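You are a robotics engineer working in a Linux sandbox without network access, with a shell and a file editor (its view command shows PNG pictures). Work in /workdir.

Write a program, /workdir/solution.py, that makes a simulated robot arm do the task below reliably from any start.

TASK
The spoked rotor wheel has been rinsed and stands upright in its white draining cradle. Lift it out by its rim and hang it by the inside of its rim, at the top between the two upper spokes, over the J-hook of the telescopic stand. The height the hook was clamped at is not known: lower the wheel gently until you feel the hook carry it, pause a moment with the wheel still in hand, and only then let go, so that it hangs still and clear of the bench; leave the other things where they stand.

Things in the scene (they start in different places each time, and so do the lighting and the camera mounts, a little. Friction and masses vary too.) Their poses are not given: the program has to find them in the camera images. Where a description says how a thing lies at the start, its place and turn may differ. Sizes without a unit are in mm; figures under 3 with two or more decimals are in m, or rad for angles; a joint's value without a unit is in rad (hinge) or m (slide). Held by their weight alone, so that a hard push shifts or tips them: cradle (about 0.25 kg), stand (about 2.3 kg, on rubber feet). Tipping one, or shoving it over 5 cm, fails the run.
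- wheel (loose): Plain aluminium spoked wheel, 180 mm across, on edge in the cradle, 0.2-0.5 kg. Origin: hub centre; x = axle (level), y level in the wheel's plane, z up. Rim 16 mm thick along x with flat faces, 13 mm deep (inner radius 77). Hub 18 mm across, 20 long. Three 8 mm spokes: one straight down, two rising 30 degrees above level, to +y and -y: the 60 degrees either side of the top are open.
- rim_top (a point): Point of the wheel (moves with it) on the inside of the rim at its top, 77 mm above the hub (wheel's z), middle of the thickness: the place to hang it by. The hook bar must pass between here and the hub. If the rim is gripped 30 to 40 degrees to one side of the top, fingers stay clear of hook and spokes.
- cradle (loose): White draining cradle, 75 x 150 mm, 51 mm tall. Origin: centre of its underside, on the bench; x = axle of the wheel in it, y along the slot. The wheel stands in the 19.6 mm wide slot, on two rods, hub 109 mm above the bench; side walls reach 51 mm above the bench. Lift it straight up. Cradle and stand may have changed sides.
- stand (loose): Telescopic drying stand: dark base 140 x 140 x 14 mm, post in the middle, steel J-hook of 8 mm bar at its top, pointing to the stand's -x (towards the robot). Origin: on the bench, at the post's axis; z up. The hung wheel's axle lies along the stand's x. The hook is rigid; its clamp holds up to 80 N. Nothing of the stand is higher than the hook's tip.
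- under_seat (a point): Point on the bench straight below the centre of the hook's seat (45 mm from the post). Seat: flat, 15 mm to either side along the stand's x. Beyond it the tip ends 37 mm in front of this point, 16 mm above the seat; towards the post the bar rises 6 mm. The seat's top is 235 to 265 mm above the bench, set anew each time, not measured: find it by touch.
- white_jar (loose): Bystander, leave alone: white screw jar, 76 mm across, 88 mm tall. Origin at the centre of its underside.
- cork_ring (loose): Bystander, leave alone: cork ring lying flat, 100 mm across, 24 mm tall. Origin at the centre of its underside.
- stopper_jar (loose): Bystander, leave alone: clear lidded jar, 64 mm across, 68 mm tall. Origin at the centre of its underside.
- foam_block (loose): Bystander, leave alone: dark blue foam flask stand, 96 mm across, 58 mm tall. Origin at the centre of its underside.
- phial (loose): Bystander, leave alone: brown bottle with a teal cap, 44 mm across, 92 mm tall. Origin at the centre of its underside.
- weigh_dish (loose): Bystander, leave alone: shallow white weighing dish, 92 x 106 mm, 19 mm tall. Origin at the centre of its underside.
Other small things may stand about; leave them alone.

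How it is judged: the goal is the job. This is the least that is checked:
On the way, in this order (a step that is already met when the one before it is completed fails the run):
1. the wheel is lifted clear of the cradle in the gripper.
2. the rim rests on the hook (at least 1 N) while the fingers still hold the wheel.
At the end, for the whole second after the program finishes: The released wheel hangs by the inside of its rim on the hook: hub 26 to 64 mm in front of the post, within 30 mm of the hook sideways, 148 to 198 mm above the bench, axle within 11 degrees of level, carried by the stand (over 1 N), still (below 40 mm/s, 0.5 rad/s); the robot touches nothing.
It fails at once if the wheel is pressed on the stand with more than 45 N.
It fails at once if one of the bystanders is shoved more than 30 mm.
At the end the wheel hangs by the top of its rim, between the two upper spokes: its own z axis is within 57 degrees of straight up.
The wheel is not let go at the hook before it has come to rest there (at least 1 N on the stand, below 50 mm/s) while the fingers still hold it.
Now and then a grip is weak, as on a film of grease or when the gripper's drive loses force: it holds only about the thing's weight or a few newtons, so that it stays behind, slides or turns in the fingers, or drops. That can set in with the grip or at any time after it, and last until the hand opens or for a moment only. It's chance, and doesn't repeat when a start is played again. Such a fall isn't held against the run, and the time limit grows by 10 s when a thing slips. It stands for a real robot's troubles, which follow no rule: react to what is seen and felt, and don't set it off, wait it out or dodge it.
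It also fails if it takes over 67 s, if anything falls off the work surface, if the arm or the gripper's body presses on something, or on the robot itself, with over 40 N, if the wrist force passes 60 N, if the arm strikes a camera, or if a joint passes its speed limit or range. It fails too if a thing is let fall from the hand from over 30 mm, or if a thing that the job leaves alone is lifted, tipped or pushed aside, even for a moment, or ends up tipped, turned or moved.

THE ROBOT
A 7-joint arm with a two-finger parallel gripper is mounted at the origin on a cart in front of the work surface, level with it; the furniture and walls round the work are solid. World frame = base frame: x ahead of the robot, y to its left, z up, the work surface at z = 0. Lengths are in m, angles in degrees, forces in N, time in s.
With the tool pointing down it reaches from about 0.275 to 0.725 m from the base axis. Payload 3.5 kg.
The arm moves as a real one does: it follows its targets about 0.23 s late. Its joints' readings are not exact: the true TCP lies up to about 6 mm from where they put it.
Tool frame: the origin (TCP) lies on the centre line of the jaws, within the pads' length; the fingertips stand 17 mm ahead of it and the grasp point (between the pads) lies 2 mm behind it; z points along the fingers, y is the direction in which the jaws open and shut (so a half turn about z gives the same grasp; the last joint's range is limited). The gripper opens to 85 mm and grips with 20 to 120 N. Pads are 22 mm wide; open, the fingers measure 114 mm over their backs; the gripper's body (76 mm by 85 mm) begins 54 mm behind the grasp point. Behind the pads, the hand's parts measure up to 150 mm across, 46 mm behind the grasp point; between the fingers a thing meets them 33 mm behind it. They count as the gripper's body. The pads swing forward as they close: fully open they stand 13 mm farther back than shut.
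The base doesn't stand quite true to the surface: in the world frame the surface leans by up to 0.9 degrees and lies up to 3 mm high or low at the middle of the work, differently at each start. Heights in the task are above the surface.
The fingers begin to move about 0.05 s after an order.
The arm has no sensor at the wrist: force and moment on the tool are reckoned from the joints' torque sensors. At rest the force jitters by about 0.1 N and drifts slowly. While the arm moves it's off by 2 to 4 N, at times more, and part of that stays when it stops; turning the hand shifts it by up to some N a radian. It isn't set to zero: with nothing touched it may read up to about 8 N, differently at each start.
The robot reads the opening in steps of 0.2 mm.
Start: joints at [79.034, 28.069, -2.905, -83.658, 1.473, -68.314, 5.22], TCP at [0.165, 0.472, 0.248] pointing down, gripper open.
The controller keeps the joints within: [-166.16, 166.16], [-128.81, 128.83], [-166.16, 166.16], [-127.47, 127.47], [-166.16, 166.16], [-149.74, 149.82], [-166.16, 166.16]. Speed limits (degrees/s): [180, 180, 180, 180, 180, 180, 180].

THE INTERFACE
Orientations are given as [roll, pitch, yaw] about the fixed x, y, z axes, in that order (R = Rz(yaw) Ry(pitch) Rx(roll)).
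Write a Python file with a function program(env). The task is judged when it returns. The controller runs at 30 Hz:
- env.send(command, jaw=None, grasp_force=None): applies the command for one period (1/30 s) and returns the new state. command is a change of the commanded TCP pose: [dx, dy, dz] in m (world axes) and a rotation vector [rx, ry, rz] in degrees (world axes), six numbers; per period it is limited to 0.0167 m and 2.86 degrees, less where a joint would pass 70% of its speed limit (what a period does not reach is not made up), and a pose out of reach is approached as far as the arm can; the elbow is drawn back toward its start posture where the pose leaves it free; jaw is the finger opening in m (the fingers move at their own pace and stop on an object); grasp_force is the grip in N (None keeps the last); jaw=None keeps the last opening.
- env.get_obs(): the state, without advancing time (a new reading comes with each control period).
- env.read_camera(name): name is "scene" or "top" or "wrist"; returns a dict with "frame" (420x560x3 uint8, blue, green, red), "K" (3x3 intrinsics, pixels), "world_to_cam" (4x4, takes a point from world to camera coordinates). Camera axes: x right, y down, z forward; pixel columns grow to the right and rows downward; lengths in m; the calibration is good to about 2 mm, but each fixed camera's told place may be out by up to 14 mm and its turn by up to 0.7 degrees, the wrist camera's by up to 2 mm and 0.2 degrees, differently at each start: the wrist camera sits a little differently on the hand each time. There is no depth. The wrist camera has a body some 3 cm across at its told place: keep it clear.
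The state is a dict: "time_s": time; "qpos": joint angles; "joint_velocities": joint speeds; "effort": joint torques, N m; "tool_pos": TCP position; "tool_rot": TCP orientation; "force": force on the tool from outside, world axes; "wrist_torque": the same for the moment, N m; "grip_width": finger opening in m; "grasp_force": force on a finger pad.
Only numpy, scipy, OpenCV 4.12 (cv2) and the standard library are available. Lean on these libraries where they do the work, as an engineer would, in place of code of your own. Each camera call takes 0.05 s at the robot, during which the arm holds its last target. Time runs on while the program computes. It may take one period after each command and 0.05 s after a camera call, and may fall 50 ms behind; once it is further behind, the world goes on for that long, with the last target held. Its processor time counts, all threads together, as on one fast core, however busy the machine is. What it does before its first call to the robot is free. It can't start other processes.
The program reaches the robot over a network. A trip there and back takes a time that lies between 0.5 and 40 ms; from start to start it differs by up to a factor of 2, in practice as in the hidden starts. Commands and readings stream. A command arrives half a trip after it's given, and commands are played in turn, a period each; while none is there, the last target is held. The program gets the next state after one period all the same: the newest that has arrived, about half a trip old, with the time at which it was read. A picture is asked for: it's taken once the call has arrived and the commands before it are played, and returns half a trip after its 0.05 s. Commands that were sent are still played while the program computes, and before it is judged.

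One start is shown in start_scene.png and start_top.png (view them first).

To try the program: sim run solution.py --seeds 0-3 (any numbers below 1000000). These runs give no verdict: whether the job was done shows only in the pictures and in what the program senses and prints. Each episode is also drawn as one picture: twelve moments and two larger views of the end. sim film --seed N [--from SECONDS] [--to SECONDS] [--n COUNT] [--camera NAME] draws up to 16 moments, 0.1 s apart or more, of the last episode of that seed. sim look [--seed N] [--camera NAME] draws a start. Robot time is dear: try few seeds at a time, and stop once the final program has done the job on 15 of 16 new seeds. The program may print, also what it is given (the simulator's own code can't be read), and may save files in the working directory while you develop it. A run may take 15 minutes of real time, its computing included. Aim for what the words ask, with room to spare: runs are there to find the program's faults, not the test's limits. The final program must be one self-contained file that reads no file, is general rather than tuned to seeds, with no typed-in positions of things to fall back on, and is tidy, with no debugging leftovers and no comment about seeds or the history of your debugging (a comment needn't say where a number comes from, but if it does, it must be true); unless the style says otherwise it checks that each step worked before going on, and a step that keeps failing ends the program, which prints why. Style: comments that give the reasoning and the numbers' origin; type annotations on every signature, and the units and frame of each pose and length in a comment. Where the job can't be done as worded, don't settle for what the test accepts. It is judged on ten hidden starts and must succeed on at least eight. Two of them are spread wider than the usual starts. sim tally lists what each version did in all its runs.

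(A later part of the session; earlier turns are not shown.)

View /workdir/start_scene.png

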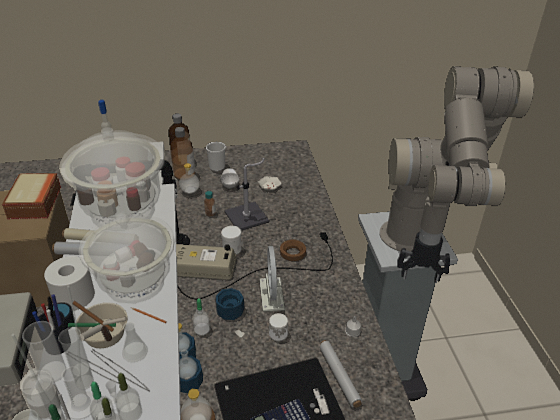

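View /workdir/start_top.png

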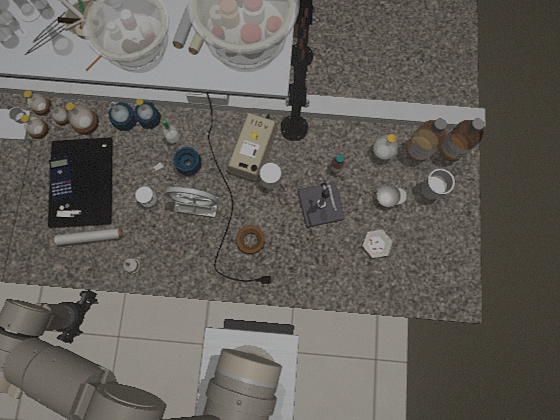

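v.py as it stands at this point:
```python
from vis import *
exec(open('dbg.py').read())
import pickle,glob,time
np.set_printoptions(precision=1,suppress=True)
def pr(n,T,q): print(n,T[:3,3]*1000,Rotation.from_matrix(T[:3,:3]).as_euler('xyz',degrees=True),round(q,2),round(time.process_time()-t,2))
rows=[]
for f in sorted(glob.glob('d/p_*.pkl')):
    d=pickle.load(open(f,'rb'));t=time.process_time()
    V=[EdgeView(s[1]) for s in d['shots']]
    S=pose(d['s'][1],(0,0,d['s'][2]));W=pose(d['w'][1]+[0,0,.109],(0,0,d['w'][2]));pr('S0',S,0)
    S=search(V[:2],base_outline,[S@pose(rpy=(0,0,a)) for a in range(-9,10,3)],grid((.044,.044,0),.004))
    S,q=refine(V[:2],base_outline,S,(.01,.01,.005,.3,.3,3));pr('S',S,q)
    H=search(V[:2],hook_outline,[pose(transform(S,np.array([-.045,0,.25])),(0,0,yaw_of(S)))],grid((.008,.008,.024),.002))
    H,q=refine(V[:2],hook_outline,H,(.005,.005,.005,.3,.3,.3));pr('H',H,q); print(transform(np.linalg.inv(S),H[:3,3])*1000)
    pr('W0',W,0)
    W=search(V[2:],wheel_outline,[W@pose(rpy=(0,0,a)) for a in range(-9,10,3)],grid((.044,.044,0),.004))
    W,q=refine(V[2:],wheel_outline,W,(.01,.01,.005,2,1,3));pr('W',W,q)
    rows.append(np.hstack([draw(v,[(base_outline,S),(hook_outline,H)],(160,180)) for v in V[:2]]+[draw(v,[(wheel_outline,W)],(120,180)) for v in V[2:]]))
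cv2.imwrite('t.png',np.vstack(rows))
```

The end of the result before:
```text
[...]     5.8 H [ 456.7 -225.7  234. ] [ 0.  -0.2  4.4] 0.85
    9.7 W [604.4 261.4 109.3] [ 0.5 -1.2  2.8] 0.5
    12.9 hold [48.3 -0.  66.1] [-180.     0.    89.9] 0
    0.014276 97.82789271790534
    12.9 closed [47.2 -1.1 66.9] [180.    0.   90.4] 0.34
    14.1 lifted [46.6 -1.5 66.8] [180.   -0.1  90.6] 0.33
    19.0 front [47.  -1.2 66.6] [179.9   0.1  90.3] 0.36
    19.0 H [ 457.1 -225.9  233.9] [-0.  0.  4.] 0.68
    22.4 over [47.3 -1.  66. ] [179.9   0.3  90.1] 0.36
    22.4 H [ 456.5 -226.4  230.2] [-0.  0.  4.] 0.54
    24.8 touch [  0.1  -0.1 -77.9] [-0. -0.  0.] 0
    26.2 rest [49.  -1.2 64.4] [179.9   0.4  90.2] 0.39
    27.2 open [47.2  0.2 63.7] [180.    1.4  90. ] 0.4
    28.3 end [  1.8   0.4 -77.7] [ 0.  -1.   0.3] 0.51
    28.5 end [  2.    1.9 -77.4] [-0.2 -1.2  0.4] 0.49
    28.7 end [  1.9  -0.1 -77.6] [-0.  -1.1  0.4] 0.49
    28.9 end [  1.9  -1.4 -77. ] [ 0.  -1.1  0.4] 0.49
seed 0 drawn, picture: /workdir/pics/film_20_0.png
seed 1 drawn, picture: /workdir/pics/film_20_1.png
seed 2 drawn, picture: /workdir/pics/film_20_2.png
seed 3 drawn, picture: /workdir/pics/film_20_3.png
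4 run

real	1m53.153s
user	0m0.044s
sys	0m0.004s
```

View /workdir/pics/film_20_1.png

```bash
cd /workdir; cat > v.py <<'E'
import pickle,glob,cv2,numpy as np
np.set_printoptions(precision=2,suppress=True,linewidth=150)
rows=[]
for f in sorted(glob.glob('d/r_*.pkl')):
    d=pickle.load(open(f,'rb'))
    rows.append(np.hstack([d['shots'][i][1]['frame'][:,150:500] for i in (5,6,7,8,10,11)]))
    L=d['log'];k=[i for i,l in enumerate(L) if abs(l[0][2]+.005/30)<1e-9]
    print(f)
    for c,j,o in L[k[0]-2:k[-1]+65:3]: print('%.2f'%o['time_s'],'%.2f'%(c[2]*3e4),o['tool_pos']*1000,o['force'],o['wrist_torque'],o['grip_width'])
cv2.imwrite('t.png',np.vstack(rows))
E
python3 v.py
```

View /workdir/t.png

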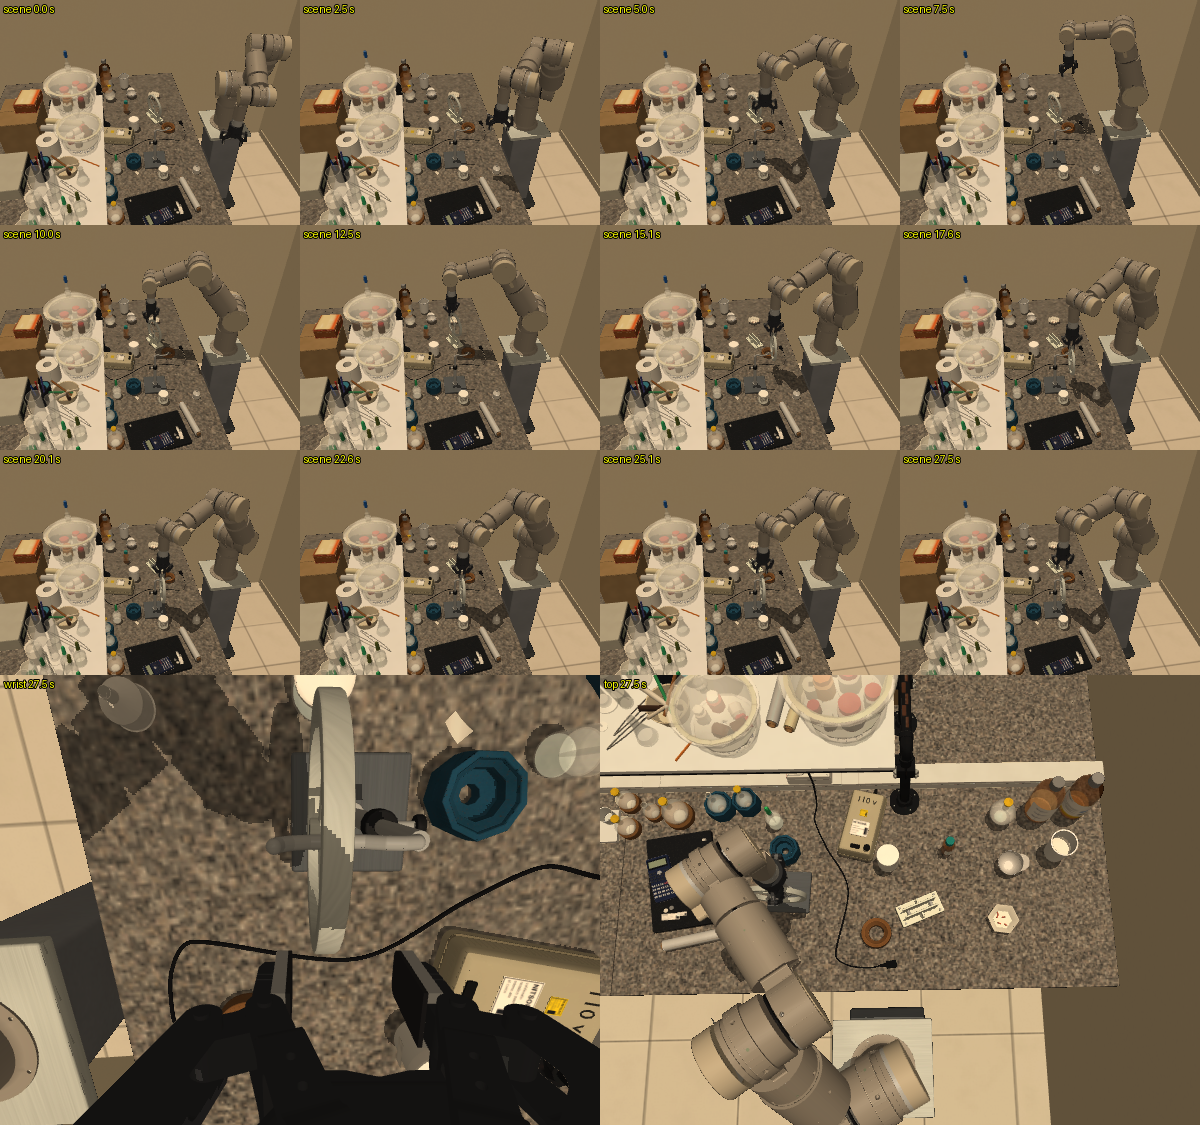

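```text
d/r_1799222619780_1339.pkl
20.24 0.00 [530.74 257.62 253.37] [ 1.68 -4.83 -3.97] [-0.36  0.01 -0.26] 0.014276
20.47 -5.00 [530.95 257.23 253.27] [ 2.02 -4.6  -4.33] [-0.39  0.01 -0.28] 0.014276
20.57 -5.00 [530.98 257.19 253.24] [ 2.08 -4.62 -4.32] [-0.38  0.02 -0.29] 0.014276
20.67 -5.00 [531.1  257.19 253.42] [ 2.13 -5.01 -4.01] [-0.36 -0.   -0.32] 0.014276
20.77 -5.00 [531.13 257.17 253.19] [ 1.67 -5.18 -3.66] [-0.35  0.03 -0.27] 0.014276
20.87 -5.00 [531.12 257.17 252.86] [ 1.76 -5.21 -4.08] [-0.39  0.02 -0.28] 0.014276
20.97 -5.00 [531.16 257.17 252.56] [ 1.8  -5.   -3.84] [-0.35  0.01 -0.28] 0.014276
21.07 -5.00 [531.19 257.18 252.25] [ 1.81 -5.16 -3.71] [-0.36  0.02 -0.29] 0.014276
21.17 -5.00 [531.21 257.2  251.92] [ 2.14 -5.3  -3.98] [-0.38  0.   -0.32] 0.014276
21.27 -5.00 [531.24 257.23 251.6 ] [ 2.14 -5.   -4.01] [-0.38  0.03 -0.3 ] 0.014276
21.37 -5.00 [531.26 257.25 251.29] [ 2.01 -4.9  -3.77] [-0.36  0.01 -0.29] 0.014276
21.47 -5.00 [531.29 257.28 250.72] [ 1.66 -4.63 -3.35] [-0.32  0.01 -0.25] 0.014276
21.57 -5.00 [531.16 257.24 249.71] [ 2.4  -4.34 -3.24] [-0.31 -0.02 -0.33] 0.014276
21.67 -5.00 [531.12 257.25 248.98] [ 1.9  -4.37 -3.06] [-0.29 -0.01 -0.27] 0.014276
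21.77 -5.00 [531.13 257.28 248.42] [ 2.25 -4.11 -3.09] [-0.27 -0.01 -0.3 ] 0.014276
21.87 -5.00 [531.2  257.33 248.05] [ 1.68 -3.97 -0.92] [-0.19  0.05 -0.25] 0.014276
21.97 0.51 [531.31 257.4  247.78] [ 0.84 -4.22  0.86] [-0.13  0.13 -0.2 ] 0.014276
22.07 3.11 [531.4  257.47 247.5 ] [ 0.86 -4.25  3.53] [-0.02  0.21 -0.21] 0.014276
22.17 3.88 [531.41 257.5  247.31] [ 0.44 -4.24  5.39] [ 0.08  0.27 -0.2 ] 0.014276
22.27 2.38 [531.41 257.49 247.3 ] [ 0.43 -4.33  5.44] [ 0.1   0.28 -0.19] 0.014276
22.37 0.00 [531.41 257.49 247.29] [ 0.41 -4.19  5.61] [ 0.09  0.26 -0.19] 0.014276
22.47 0.00 [531.41 257.49 247.29] [ 0.34 -4.25  5.62] [ 0.09  0.25 -0.2 ] 0.014276
22.57 0.00 [531.45 257.46 247.31] [ 0.06 -3.84  5.59] [ 0.15  0.31 -0.17] 0.014276
22.67 0.00 [531.49 257.44 247.32] [ 0.21 -3.61  5.55] [ 0.19  0.28 -0.15] 0.014276
22.77 0.00 [531.48 257.45 247.32] [ 0.34 -3.68  5.59] [ 0.16  0.27 -0.18] 0.014276
22.87 0.00 [531.48 257.45 247.32] [ 0.37 -3.67  5.61] [ 0.17  0.27 -0.17] 0.014276
22.97 0.00 [531.49 257.43 247.31] [ 0.03 -3.25  5.65] [ 0.23  0.31 -0.16] 0.014276
23.07 0.00 [531.57 257.37 247.32] [ 0.09 -2.69  5.72] [ 0.3   0.27 -0.14] 0.014276
23.17 0.00 [531.57 257.36 247.32] [ 0.03 -2.74  5.77] [ 0.32  0.28 -0.14] 0.014276
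23.27 0.00 [531.57 257.36 247.32] [ 0.07 -2.66  5.68] [ 0.3   0.27 -0.15] 0.014276
23.43 0.00 [531.61 257.34 247.32] [ 0.07 -2.63  5.82] [ 0.31  0.26 -0.15] 0.014276
23.53 0.00 [531.48 257.07 246.81] [ 1.65 -2.86 -0.6 ] [-0.11 -0.02 -0.21] 0.019256
23.63 0.00 [531.7  257.06 247.09] [ 1.8  -2.86 -0.18] [-0.14 -0.03 -0.22] 0.023572
23.73 0.00 [531.25 257.05 246.72] [ 1.93 -2.9  -0.99] [-0.16 -0.02 -0.24] 0.027722
23.83 0.00 [531.24 257.18 246.97] [ 2.41 -3.25 -0.5 ] [-0.15 -0.03 -0.27] 0.032038
23.93 0.00 [531.09 257.13 246.78] [ 2.29 -3.06 -1.15] [-0.18 -0.02 -0.27] 0.036354
24.03 0.00 [531.05 257.23 246.85] [ 2.25 -2.89 -1.22] [-0.19 -0.01 -0.26] 0.040504
24.13 0.00 [531.06 257.16 246.83] [ 1.97 -3.05 -1.24] [-0.2  -0.01 -0.23] 0.04482
d/r_1799222619781_1337.pkl
22.36 0.00 [ 461.7  -272.75  232.96] [ 1.57 -0.07 -2.48] [-0.14 -0.14 -0.07] 0.014276
22.57 -5.00 [ 461.72 -272.74  233.02] [ 1.58 -0.04 -2.51] [-0.14 -0.13 -0.06] 0.014276
22.68 -5.00 [ 461.74 -272.75  233.  ] [ 1.39 -0.11 -2.44] [-0.13 -0.14 -0.06] 0.014276
22.77 -5.00 [ 461.75 -272.75  232.75] [ 1.69  0.15 -2.47] [-0.13 -0.15 -0.07] 0.014276
22.88 -5.00 [ 461.76 -272.74  232.44] [ 1.82  0.28 -2.44] [-0.12 -0.16 -0.07] 0.014276
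22.98 -5.00 [ 461.78 -272.75  232.1 ] [ 2.1   0.35 -2.24] [-0.11 -0.19 -0.09] 0.014276
23.07 -5.00 [ 461.81 -272.76  231.77] [ 2.52  0.41 -2.36] [-0.12 -0.21 -0.1 ] 0.014276
23.18 -5.00 [ 461.84 -272.78  231.43] [ 2.17  0.54 -2.49] [-0.1  -0.2  -0.08] 0.014276
23.27 -5.00 [ 461.87 -272.79  231.09] [ 2.57  0.78 -2.44] [-0.08 -0.2  -0.09] 0.014276
23.38 -5.00 [ 461.9  -272.81  230.75] [ 2.71  0.39 -2.33] [-0.1  -0.22 -0.11] 0.014276
23.48 -5.00 [ 461.87 -272.8   229.99] [ 2.7   0.79 -2.78] [-0.1  -0.22 -0.11] 0.014276
23.57 -5.00 [ 461.77 -272.73  229.12] [ 2.35  0.55 -3.06] [-0.13 -0.2  -0.1 ] 0.014276
23.68 -5.00 [ 461.75 -272.74  228.48] [ 2.49  0.94 -2.95] [-0.11 -0.2  -0.11] 0.014276
23.77 -5.00 [ 461.75 -272.74  227.94] [ 2.06  1.   -2.6 ] [-0.08 -0.19 -0.08] 0.014276
23.88 -5.00 [ 461.75 -272.74  227.41] [ 1.78  0.9  -2.4 ] [-0.06 -0.17 -0.06] 0.014276
23.98 -5.00 [ 461.74 -272.73  226.89] [ 1.65  1.11 -2.32] [-0.07 -0.15 -0.06] 0.014276
24.07 -5.00 [ 461.74 -272.73  226.37] [ 2.09  0.99 -2.36] [-0.08 -0.18 -0.1 ] 0.014276
24.18 -5.00 [ 461.74 -272.73  225.87] [ 1.69  1.11 -2.53] [-0.05 -0.15 -0.06] 0.014276
24.27 -5.00 [ 461.73 -272.73  225.37] [ 1.35  1.44 -2.43] [-0.04 -0.14 -0.06] 0.014276
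24.38 -5.00 [ 461.73 -272.73  224.86] [ 1.36  1.67 -2.27] [-0.02 -0.12 -0.05] 0.014276
24.48 -5.00 [ 461.73 -272.73  224.36] [ 1.46  1.27 -2.52] [-0.05 -0.14 -0.04] 0.014276
24.57 -5.00 [ 461.73 -272.73  223.86] [ 1.41  1.35 -2.29] [-0.04 -0.14 -0.06] 0.014276
24.68 -5.00 [ 461.73 -272.73  223.36] [ 1.52  1.4  -2.47] [-0.04 -0.14 -0.05] 0.014276
24.77 -5.00 [ 461.76 -272.74  223.04] [0.95 1.43 0.07] [ 0.13 -0.04 -0.03] 0.014276
24.88 1.50 [ 461.83 -272.8   222.78] [0.53 2.16 2.63] [ 0.34  0.02 -0.02] 0.014276
24.98 3.62 [ 461.84 -272.8   222.51] [0.21 2.7  5.56] [0.58 0.12 0.  ] 0.014276
25.07 3.62 [ 461.84 -272.8   222.38] [0.04 3.11 7.01] [0.69 0.15 0.01] 0.014276
25.18 1.50 [ 461.85 -272.81  222.37] [-0.32  3.32  7.22] [0.73 0.19 0.03] 0.014276
25.27 0.00 [ 461.87 -272.81  222.35] [-0.42  3.51  7.45] [0.78 0.21 0.01] 0.014276
25.38 0.00 [ 461.91 -272.88  222.35] [-0.23  3.09  7.35] [0.73 0.19 0.01] 0.014276
25.48 0.00 [ 461.92 -272.88  222.34] [-0.38  3.17  7.64] [0.74 0.21 0.03] 0.014276
25.57 0.00 [ 461.93 -272.88  222.33] [-0.67  3.32  7.61] [0.78 0.25 0.03] 0.014276
25.68 0.00 [ 461.98 -272.93  222.33] [-0.56  2.99  7.73] [0.71 0.23 0.04] 0.014276
25.77 0.00 [ 461.99 -272.95  222.32] [-0.56  3.07  7.84] [0.74 0.21 0.04] 0.014276
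25.88 0.00 [ 462.   -272.96  222.31] [-0.71  3.14  7.97] [0.74 0.25 0.03] 0.014276
25.98 0.00 [ 462.01 -272.96  222.3 ] [-0.73  3.16  7.99] [0.78 0.27 0.04] 0.014276
26.07 0.00 [ 462.02 -272.96  222.29] [-0.93  3.25  8.12] [0.79 0.28 0.05] 0.014276
26.18 0.00 [ 462.06 -273.03  222.3 ] [-0.45  3.33  8.02] [0.75 0.23 0.03] 0.014276
26.33 0.00 [ 462.1  -273.02  222.27] [-0.26  3.32  6.51] [0.66 0.21 0.02] 0.01494
26.43 0.00 [ 462.   -272.92  221.76] [1.38 1.39 1.51] [ 0.15 -0.1  -0.05] 0.021248
26.53 0.00 [ 461.99 -272.9   221.82] [1.82 1.6  1.44] [ 0.13 -0.12 -0.06] 0.025564
26.63 0.00 [ 462.02 -272.9   221.85] [1.89 1.52 1.66] [ 0.15 -0.14 -0.06] 0.02988
26.73 0.00 [ 461.78 -272.72  221.73] [1.69 1.1  1.14] [ 0.13 -0.13 -0.07] 0.03403
26.83 0.00 [ 461.77 -272.84  221.96] [1.68 1.15 1.04] [ 0.1  -0.11 -0.07] 0.038346
26.93 0.00 [ 461.82 -272.86  222.36] [1.94 0.77 1.29] [ 0.09 -0.14 -0.07] 0.042662
d/r_1799222619840_1340.pkl
20.94 0.00 [506.74 200.01 250.41] [ 1.49  4.82 -9.32] [ 0.54 -0.44 -0.25] 0.01411
21.17 -5.00 [506.63 199.92 250.3 ] [ 1.42  4.91 -9.1 ] [ 0.53 -0.43 -0.22] 0.01411
21.27 -5.00 [506.6  199.9  250.27] [ 1.51  4.94 -9.02] [ 0.54 -0.45 -0.23] 0.01411
21.37 -5.00 [506.8  200.   250.12] [ 1.34  5.05 -8.66] [ 0.58 -0.39 -0.25] 0.01411
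21.47 -5.00 [506.99 200.1  249.88] [ 1.16  5.16 -9.2 ] [ 0.59 -0.39 -0.26] 0.01411
21.57 -5.00 [507.24 200.23 249.61] [ 1.42  5.2  -9.6 ] [ 0.58 -0.44 -0.25] 0.01411
21.67 -5.00 [507.51 200.37 249.35] [  1.43   5.15 -10.  ] [ 0.56 -0.45 -0.26] 0.01411
21.77 -5.00 [507.79 200.51 249.08] [ 1.65  5.5  -9.65] [ 0.62 -0.47 -0.26] 0.01411
21.87 -5.00 [507.5  200.37 248.37] [ 1.43  5.12 -9.29] [ 0.58 -0.43 -0.25] 0.01411
21.97 -5.00 [507.21 200.22 247.62] [ 1.16  5.3  -9.46] [ 0.61 -0.39 -0.27] 0.01411
22.07 -5.00 [507.16 200.19 247.08] [ 1.33  5.16 -9.05] [ 0.6  -0.39 -0.25] 0.01411
22.17 -5.00 [507.11 200.16 246.55] [ 1.18  4.96 -9.28] [ 0.57 -0.39 -0.25] 0.01411
22.27 -5.00 [507.06 200.14 246.01] [ 0.93  5.3  -9.56] [ 0.6  -0.36 -0.25] 0.01411
22.37 -5.00 [507.04 200.13 245.5 ] [ 1.15  5.57 -9.31] [ 0.64 -0.37 -0.27] 0.01411
22.47 -5.00 [507.03 200.12 244.98] [ 1.21  5.49 -9.46] [ 0.65 -0.4  -0.27] 0.01411
22.57 -5.00 [507.02 200.12 244.48] [ 1.48  5.08 -9.46] [ 0.58 -0.44 -0.26] 0.01411
22.67 -5.00 [507.01 200.11 243.97] [ 1.22  4.82 -9.72] [ 0.52 -0.43 -0.23] 0.01411
22.77 -5.00 [507.01 200.11 243.47] [ 1.42  5.1  -9.75] [ 0.56 -0.46 -0.26] 0.01411
22.87 -5.00 [507.01 200.11 242.97] [ 1.51  5.56 -9.67] [ 0.62 -0.45 -0.26] 0.01411
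22.97 -5.00 [507.01 200.11 242.47] [ 1.47  4.84 -9.53] [ 0.55 -0.46 -0.24] 0.01411
23.07 -5.00 [507.01 200.11 241.97] [ 1.33  4.44 -9.35] [ 0.47 -0.43 -0.21] 0.01411
23.17 -5.00 [507.01 200.11 241.47] [ 1.43  4.55 -9.73] [ 0.46 -0.45 -0.22] 0.01411
23.27 -5.00 [507.01 200.11 240.97] [ 0.85  4.78 -9.63] [ 0.52 -0.34 -0.23] 0.01411
23.37 -5.00 [507.11 200.15 240.67] [ 0.56  4.78 -7.22] [ 0.6  -0.31 -0.21] 0.01411
23.47 0.51 [507.26 200.19 240.42] [ 0.06  4.79 -4.78] [ 0.74 -0.23 -0.2 ] 0.01411
23.57 3.11 [507.35 200.23 240.14] [-0.28  4.54 -1.92] [ 0.84 -0.17 -0.15] 0.01411
23.67 3.88 [507.37 200.26 239.95] [-0.78  4.22  0.13] [ 0.86 -0.11 -0.12] 0.01411
23.77 2.38 [507.36 200.26 239.92] [-0.8   4.19  0.55] [ 0.89 -0.11 -0.13] 0.01411
23.87 0.00 [507.36 200.26 239.92] [-0.78  4.28  0.49] [ 0.88 -0.13 -0.12] 0.01411
23.97 0.00 [507.35 200.26 239.93] [-0.73  4.33  0.33] [ 0.88 -0.12 -0.14] 0.01411
24.07 0.00 [507.35 200.26 239.93] [-0.49  4.25  0.17] [ 0.88 -0.18 -0.14] 0.01411
24.17 0.00 [507.34 200.25 239.94] [-0.37  4.3   0.08] [ 0.87 -0.19 -0.15] 0.01411
24.27 0.00 [507.33 200.25 239.95] [-0.23  4.29  0.04] [ 0.86 -0.22 -0.14] 0.01411
24.37 0.00 [507.32 200.25 239.95] [-0.06  4.3   0.02] [ 0.86 -0.23 -0.15] 0.01411
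24.47 0.00 [507.31 200.24 239.96] [-0.07  4.25 -0.05] [ 0.86 -0.25 -0.15] 0.01411
24.57 0.00 [507.31 200.24 239.96] [ 0.02  4.46 -0.16] [ 0.9  -0.25 -0.16] 0.01411
24.67 0.00 [507.3  200.23 239.97] [ 0.01  4.51 -0.23] [ 0.91 -0.27 -0.17] 0.01411
24.77 0.00 [507.29 200.23 239.98] [ 0.01  4.53 -0.27] [ 0.92 -0.25 -0.17] 0.01411
24.93 0.00 [507.27 200.23 239.98] [ 0.09  4.66 -0.39] [ 0.92 -0.29 -0.16] 0.01411
25.03 0.00 [506.96 200.05 239.52] [ 0.83  3.94 -6.02] [ 0.54 -0.41 -0.19] 0.019256
25.13 0.00 [506.89 199.99 239.41] [ 1.16  4.04 -5.89] [ 0.57 -0.46 -0.19] 0.023572
25.23 0.00 [506.66 199.83 239.31] [ 0.94  3.98 -6.25] [ 0.56 -0.42 -0.19] 0.027722
25.33 0.00 [506.56 199.85 239.32] [ 0.83  4.26 -6.3 ] [ 0.6  -0.42 -0.19] 0.032038
25.43 0.00 [506.78 199.88 239.59] [ 1.16  4.17 -5.97] [ 0.59 -0.47 -0.2 ] 0.036354
25.53 0.00 [506.94 199.89 239.74] [ 0.85  3.95 -5.91] [ 0.57 -0.41 -0.2 ] 0.040504
25.63 0.00 [506.89 200.12 239.8 ] [ 1.07  3.83 -6.02] [ 0.54 -0.44 -0.19] 0.04482
d/r_1799222620032_1338.pkl
20.43 0.00 [516.17 200.72 247.82] [-0.03  0.2  -8.92] [-0.19  0.43  0.02] 0.01411
20.64 -5.00 [516.3  200.76 247.88] [ 0.02  0.05 -9.12] [-0.2   0.43 -0.  ] 0.01411
20.74 -5.00 [516.3  200.75 247.86] [-0.15  0.07 -9.05] [-0.2   0.43  0.  ] 0.01411
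20.84 -5.00 [516.27 200.73 247.66] [-0.19 -0.1  -9.15] [-0.2   0.44 -0.01] 0.01411
20.94 -5.00 [516.55 200.86 247.39] [-0.23  0.15 -9.01] [-0.2   0.43  0.01] 0.01411
21.04 -5.00 [516.74 200.97 247.08] [-0.05  0.67 -9.06] [-0.23  0.43  0.05] 0.01411
21.14 -5.00 [516.98 201.09 246.78] [ 0.03  0.72 -8.96] [-0.21  0.42  0.04] 0.01411
21.24 -5.00 [517.07 201.13 246.37] [-0.21  0.64 -8.78] [-0.21  0.4   0.03] 0.01411
21.34 -5.00 [516.65 200.93 245.53] [-0.01  0.65 -8.85] [-0.23  0.42  0.05] 0.01411
21.44 -5.00 [516.49 200.85 244.88] [ 0.38  0.61 -9.02] [-0.22  0.43  0.03] 0.01411
21.54 -5.00 [516.44 200.82 244.35] [ 0.36  0.67 -8.54] [-0.22  0.41  0.04] 0.01411
21.64 -5.00 [516.39 200.79 243.82] [ 0.47  0.13 -8.31] [-0.2   0.4   0.01] 0.01411
21.74 -5.00 [516.35 200.77 243.29] [ 0.35  0.34 -8.13] [-0.2   0.37  0.03] 0.01411
21.84 -5.00 [516.34 200.76 242.77] [ 0.55 -0.1  -8.24] [-0.18  0.4  -0.02] 0.01411
21.94 -5.00 [516.35 200.77 242.33] [ 0.39 -0.63 -6.63] [-0.08  0.45 -0.07] 0.01411
22.04 -5.00 [516.45 200.8  242.1 ] [-0.14 -0.91 -4.67] [ 0.01  0.57 -0.05] 0.01411
22.14 2.38 [516.5  200.84 241.82] [-0.75 -0.67 -1.49] [0.1  0.76 0.  ] 0.01411
22.24 3.88 [516.52 200.87 241.59] [-1.06 -0.45  1.1 ] [0.22 0.86 0.05] 0.01411
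22.34 3.11 [516.51 200.86 241.55] [-1.01 -0.43  1.51] [0.23 0.85 0.03] 0.01411
22.44 0.51 [516.49 200.85 241.57] [-0.85 -0.62  1.24] [0.26 0.8  0.  ] 0.01411
22.54 0.00 [516.47 200.85 241.58] [-0.67 -0.56  1.08] [0.26 0.77 0.02] 0.01411
22.64 0.00 [516.46 200.84 241.6 ] [-0.49 -0.42  0.91] [ 0.26  0.72 -0.01] 0.01411
22.74 0.00 [516.44 200.83 241.61] [-0.27 -0.43  0.77] [ 0.27  0.67 -0.04] 0.01411
22.84 0.00 [516.42 200.82 241.63] [-0.04 -0.29  0.51] [ 0.28  0.63 -0.03] 0.01411
22.94 0.00 [516.4  200.81 241.64] [ 0.19 -0.17  0.45] [ 0.29  0.6  -0.04] 0.01411
23.04 0.00 [516.38 200.81 241.65] [ 0.37 -0.02  0.33] [ 0.29  0.55 -0.05] 0.01411
23.14 0.00 [516.36 200.79 241.67] [ 0.43 -0.05  0.29] [ 0.29  0.51 -0.05] 0.01411
23.24 0.00 [516.34 200.79 241.58] [0.38 0.16 1.3 ] [ 0.37  0.51 -0.07] 0.01411
23.34 0.00 [516.32 200.79 241.55] [0.46 0.31 1.71] [ 0.39  0.5  -0.04] 0.01411
23.44 0.00 [516.31 200.78 241.54] [0.45 0.27 1.87] [ 0.41  0.48 -0.07] 0.01411
23.61 0.00 [515.99 200.58 241.23] [ 0.6  -0.43 -4.69] [-0.07  0.42 -0.03] 0.018094
23.71 0.00 [515.87 200.4  240.68] [ 0.36 -0.33 -5.01] [-0.06  0.4  -0.02] 0.022742
23.81 0.00 [516.01 200.4  240.94] [ 0.09 -0.7  -4.81] [-0.05  0.39 -0.05] 0.027058
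23.91 0.00 [516.23 200.59 241.28] [ 0.53 -0.42 -4.14] [-0.03  0.35 -0.05] 0.031208
24.01 0.00 [516.2  200.73 241.39] [ 0.58 -0.15 -4.46] [-0.05  0.36 -0.01] 0.035524
24.11 0.00 [516.23 200.76 241.48] [ 0.6  -0.15 -4.19] [-0.05  0.36 -0.03] 0.03984
24.21 0.00 [516.27 200.77 241.58] [ 0.74 -0.18 -4.27] [-0.04  0.37 -0.04] 0.04399
```

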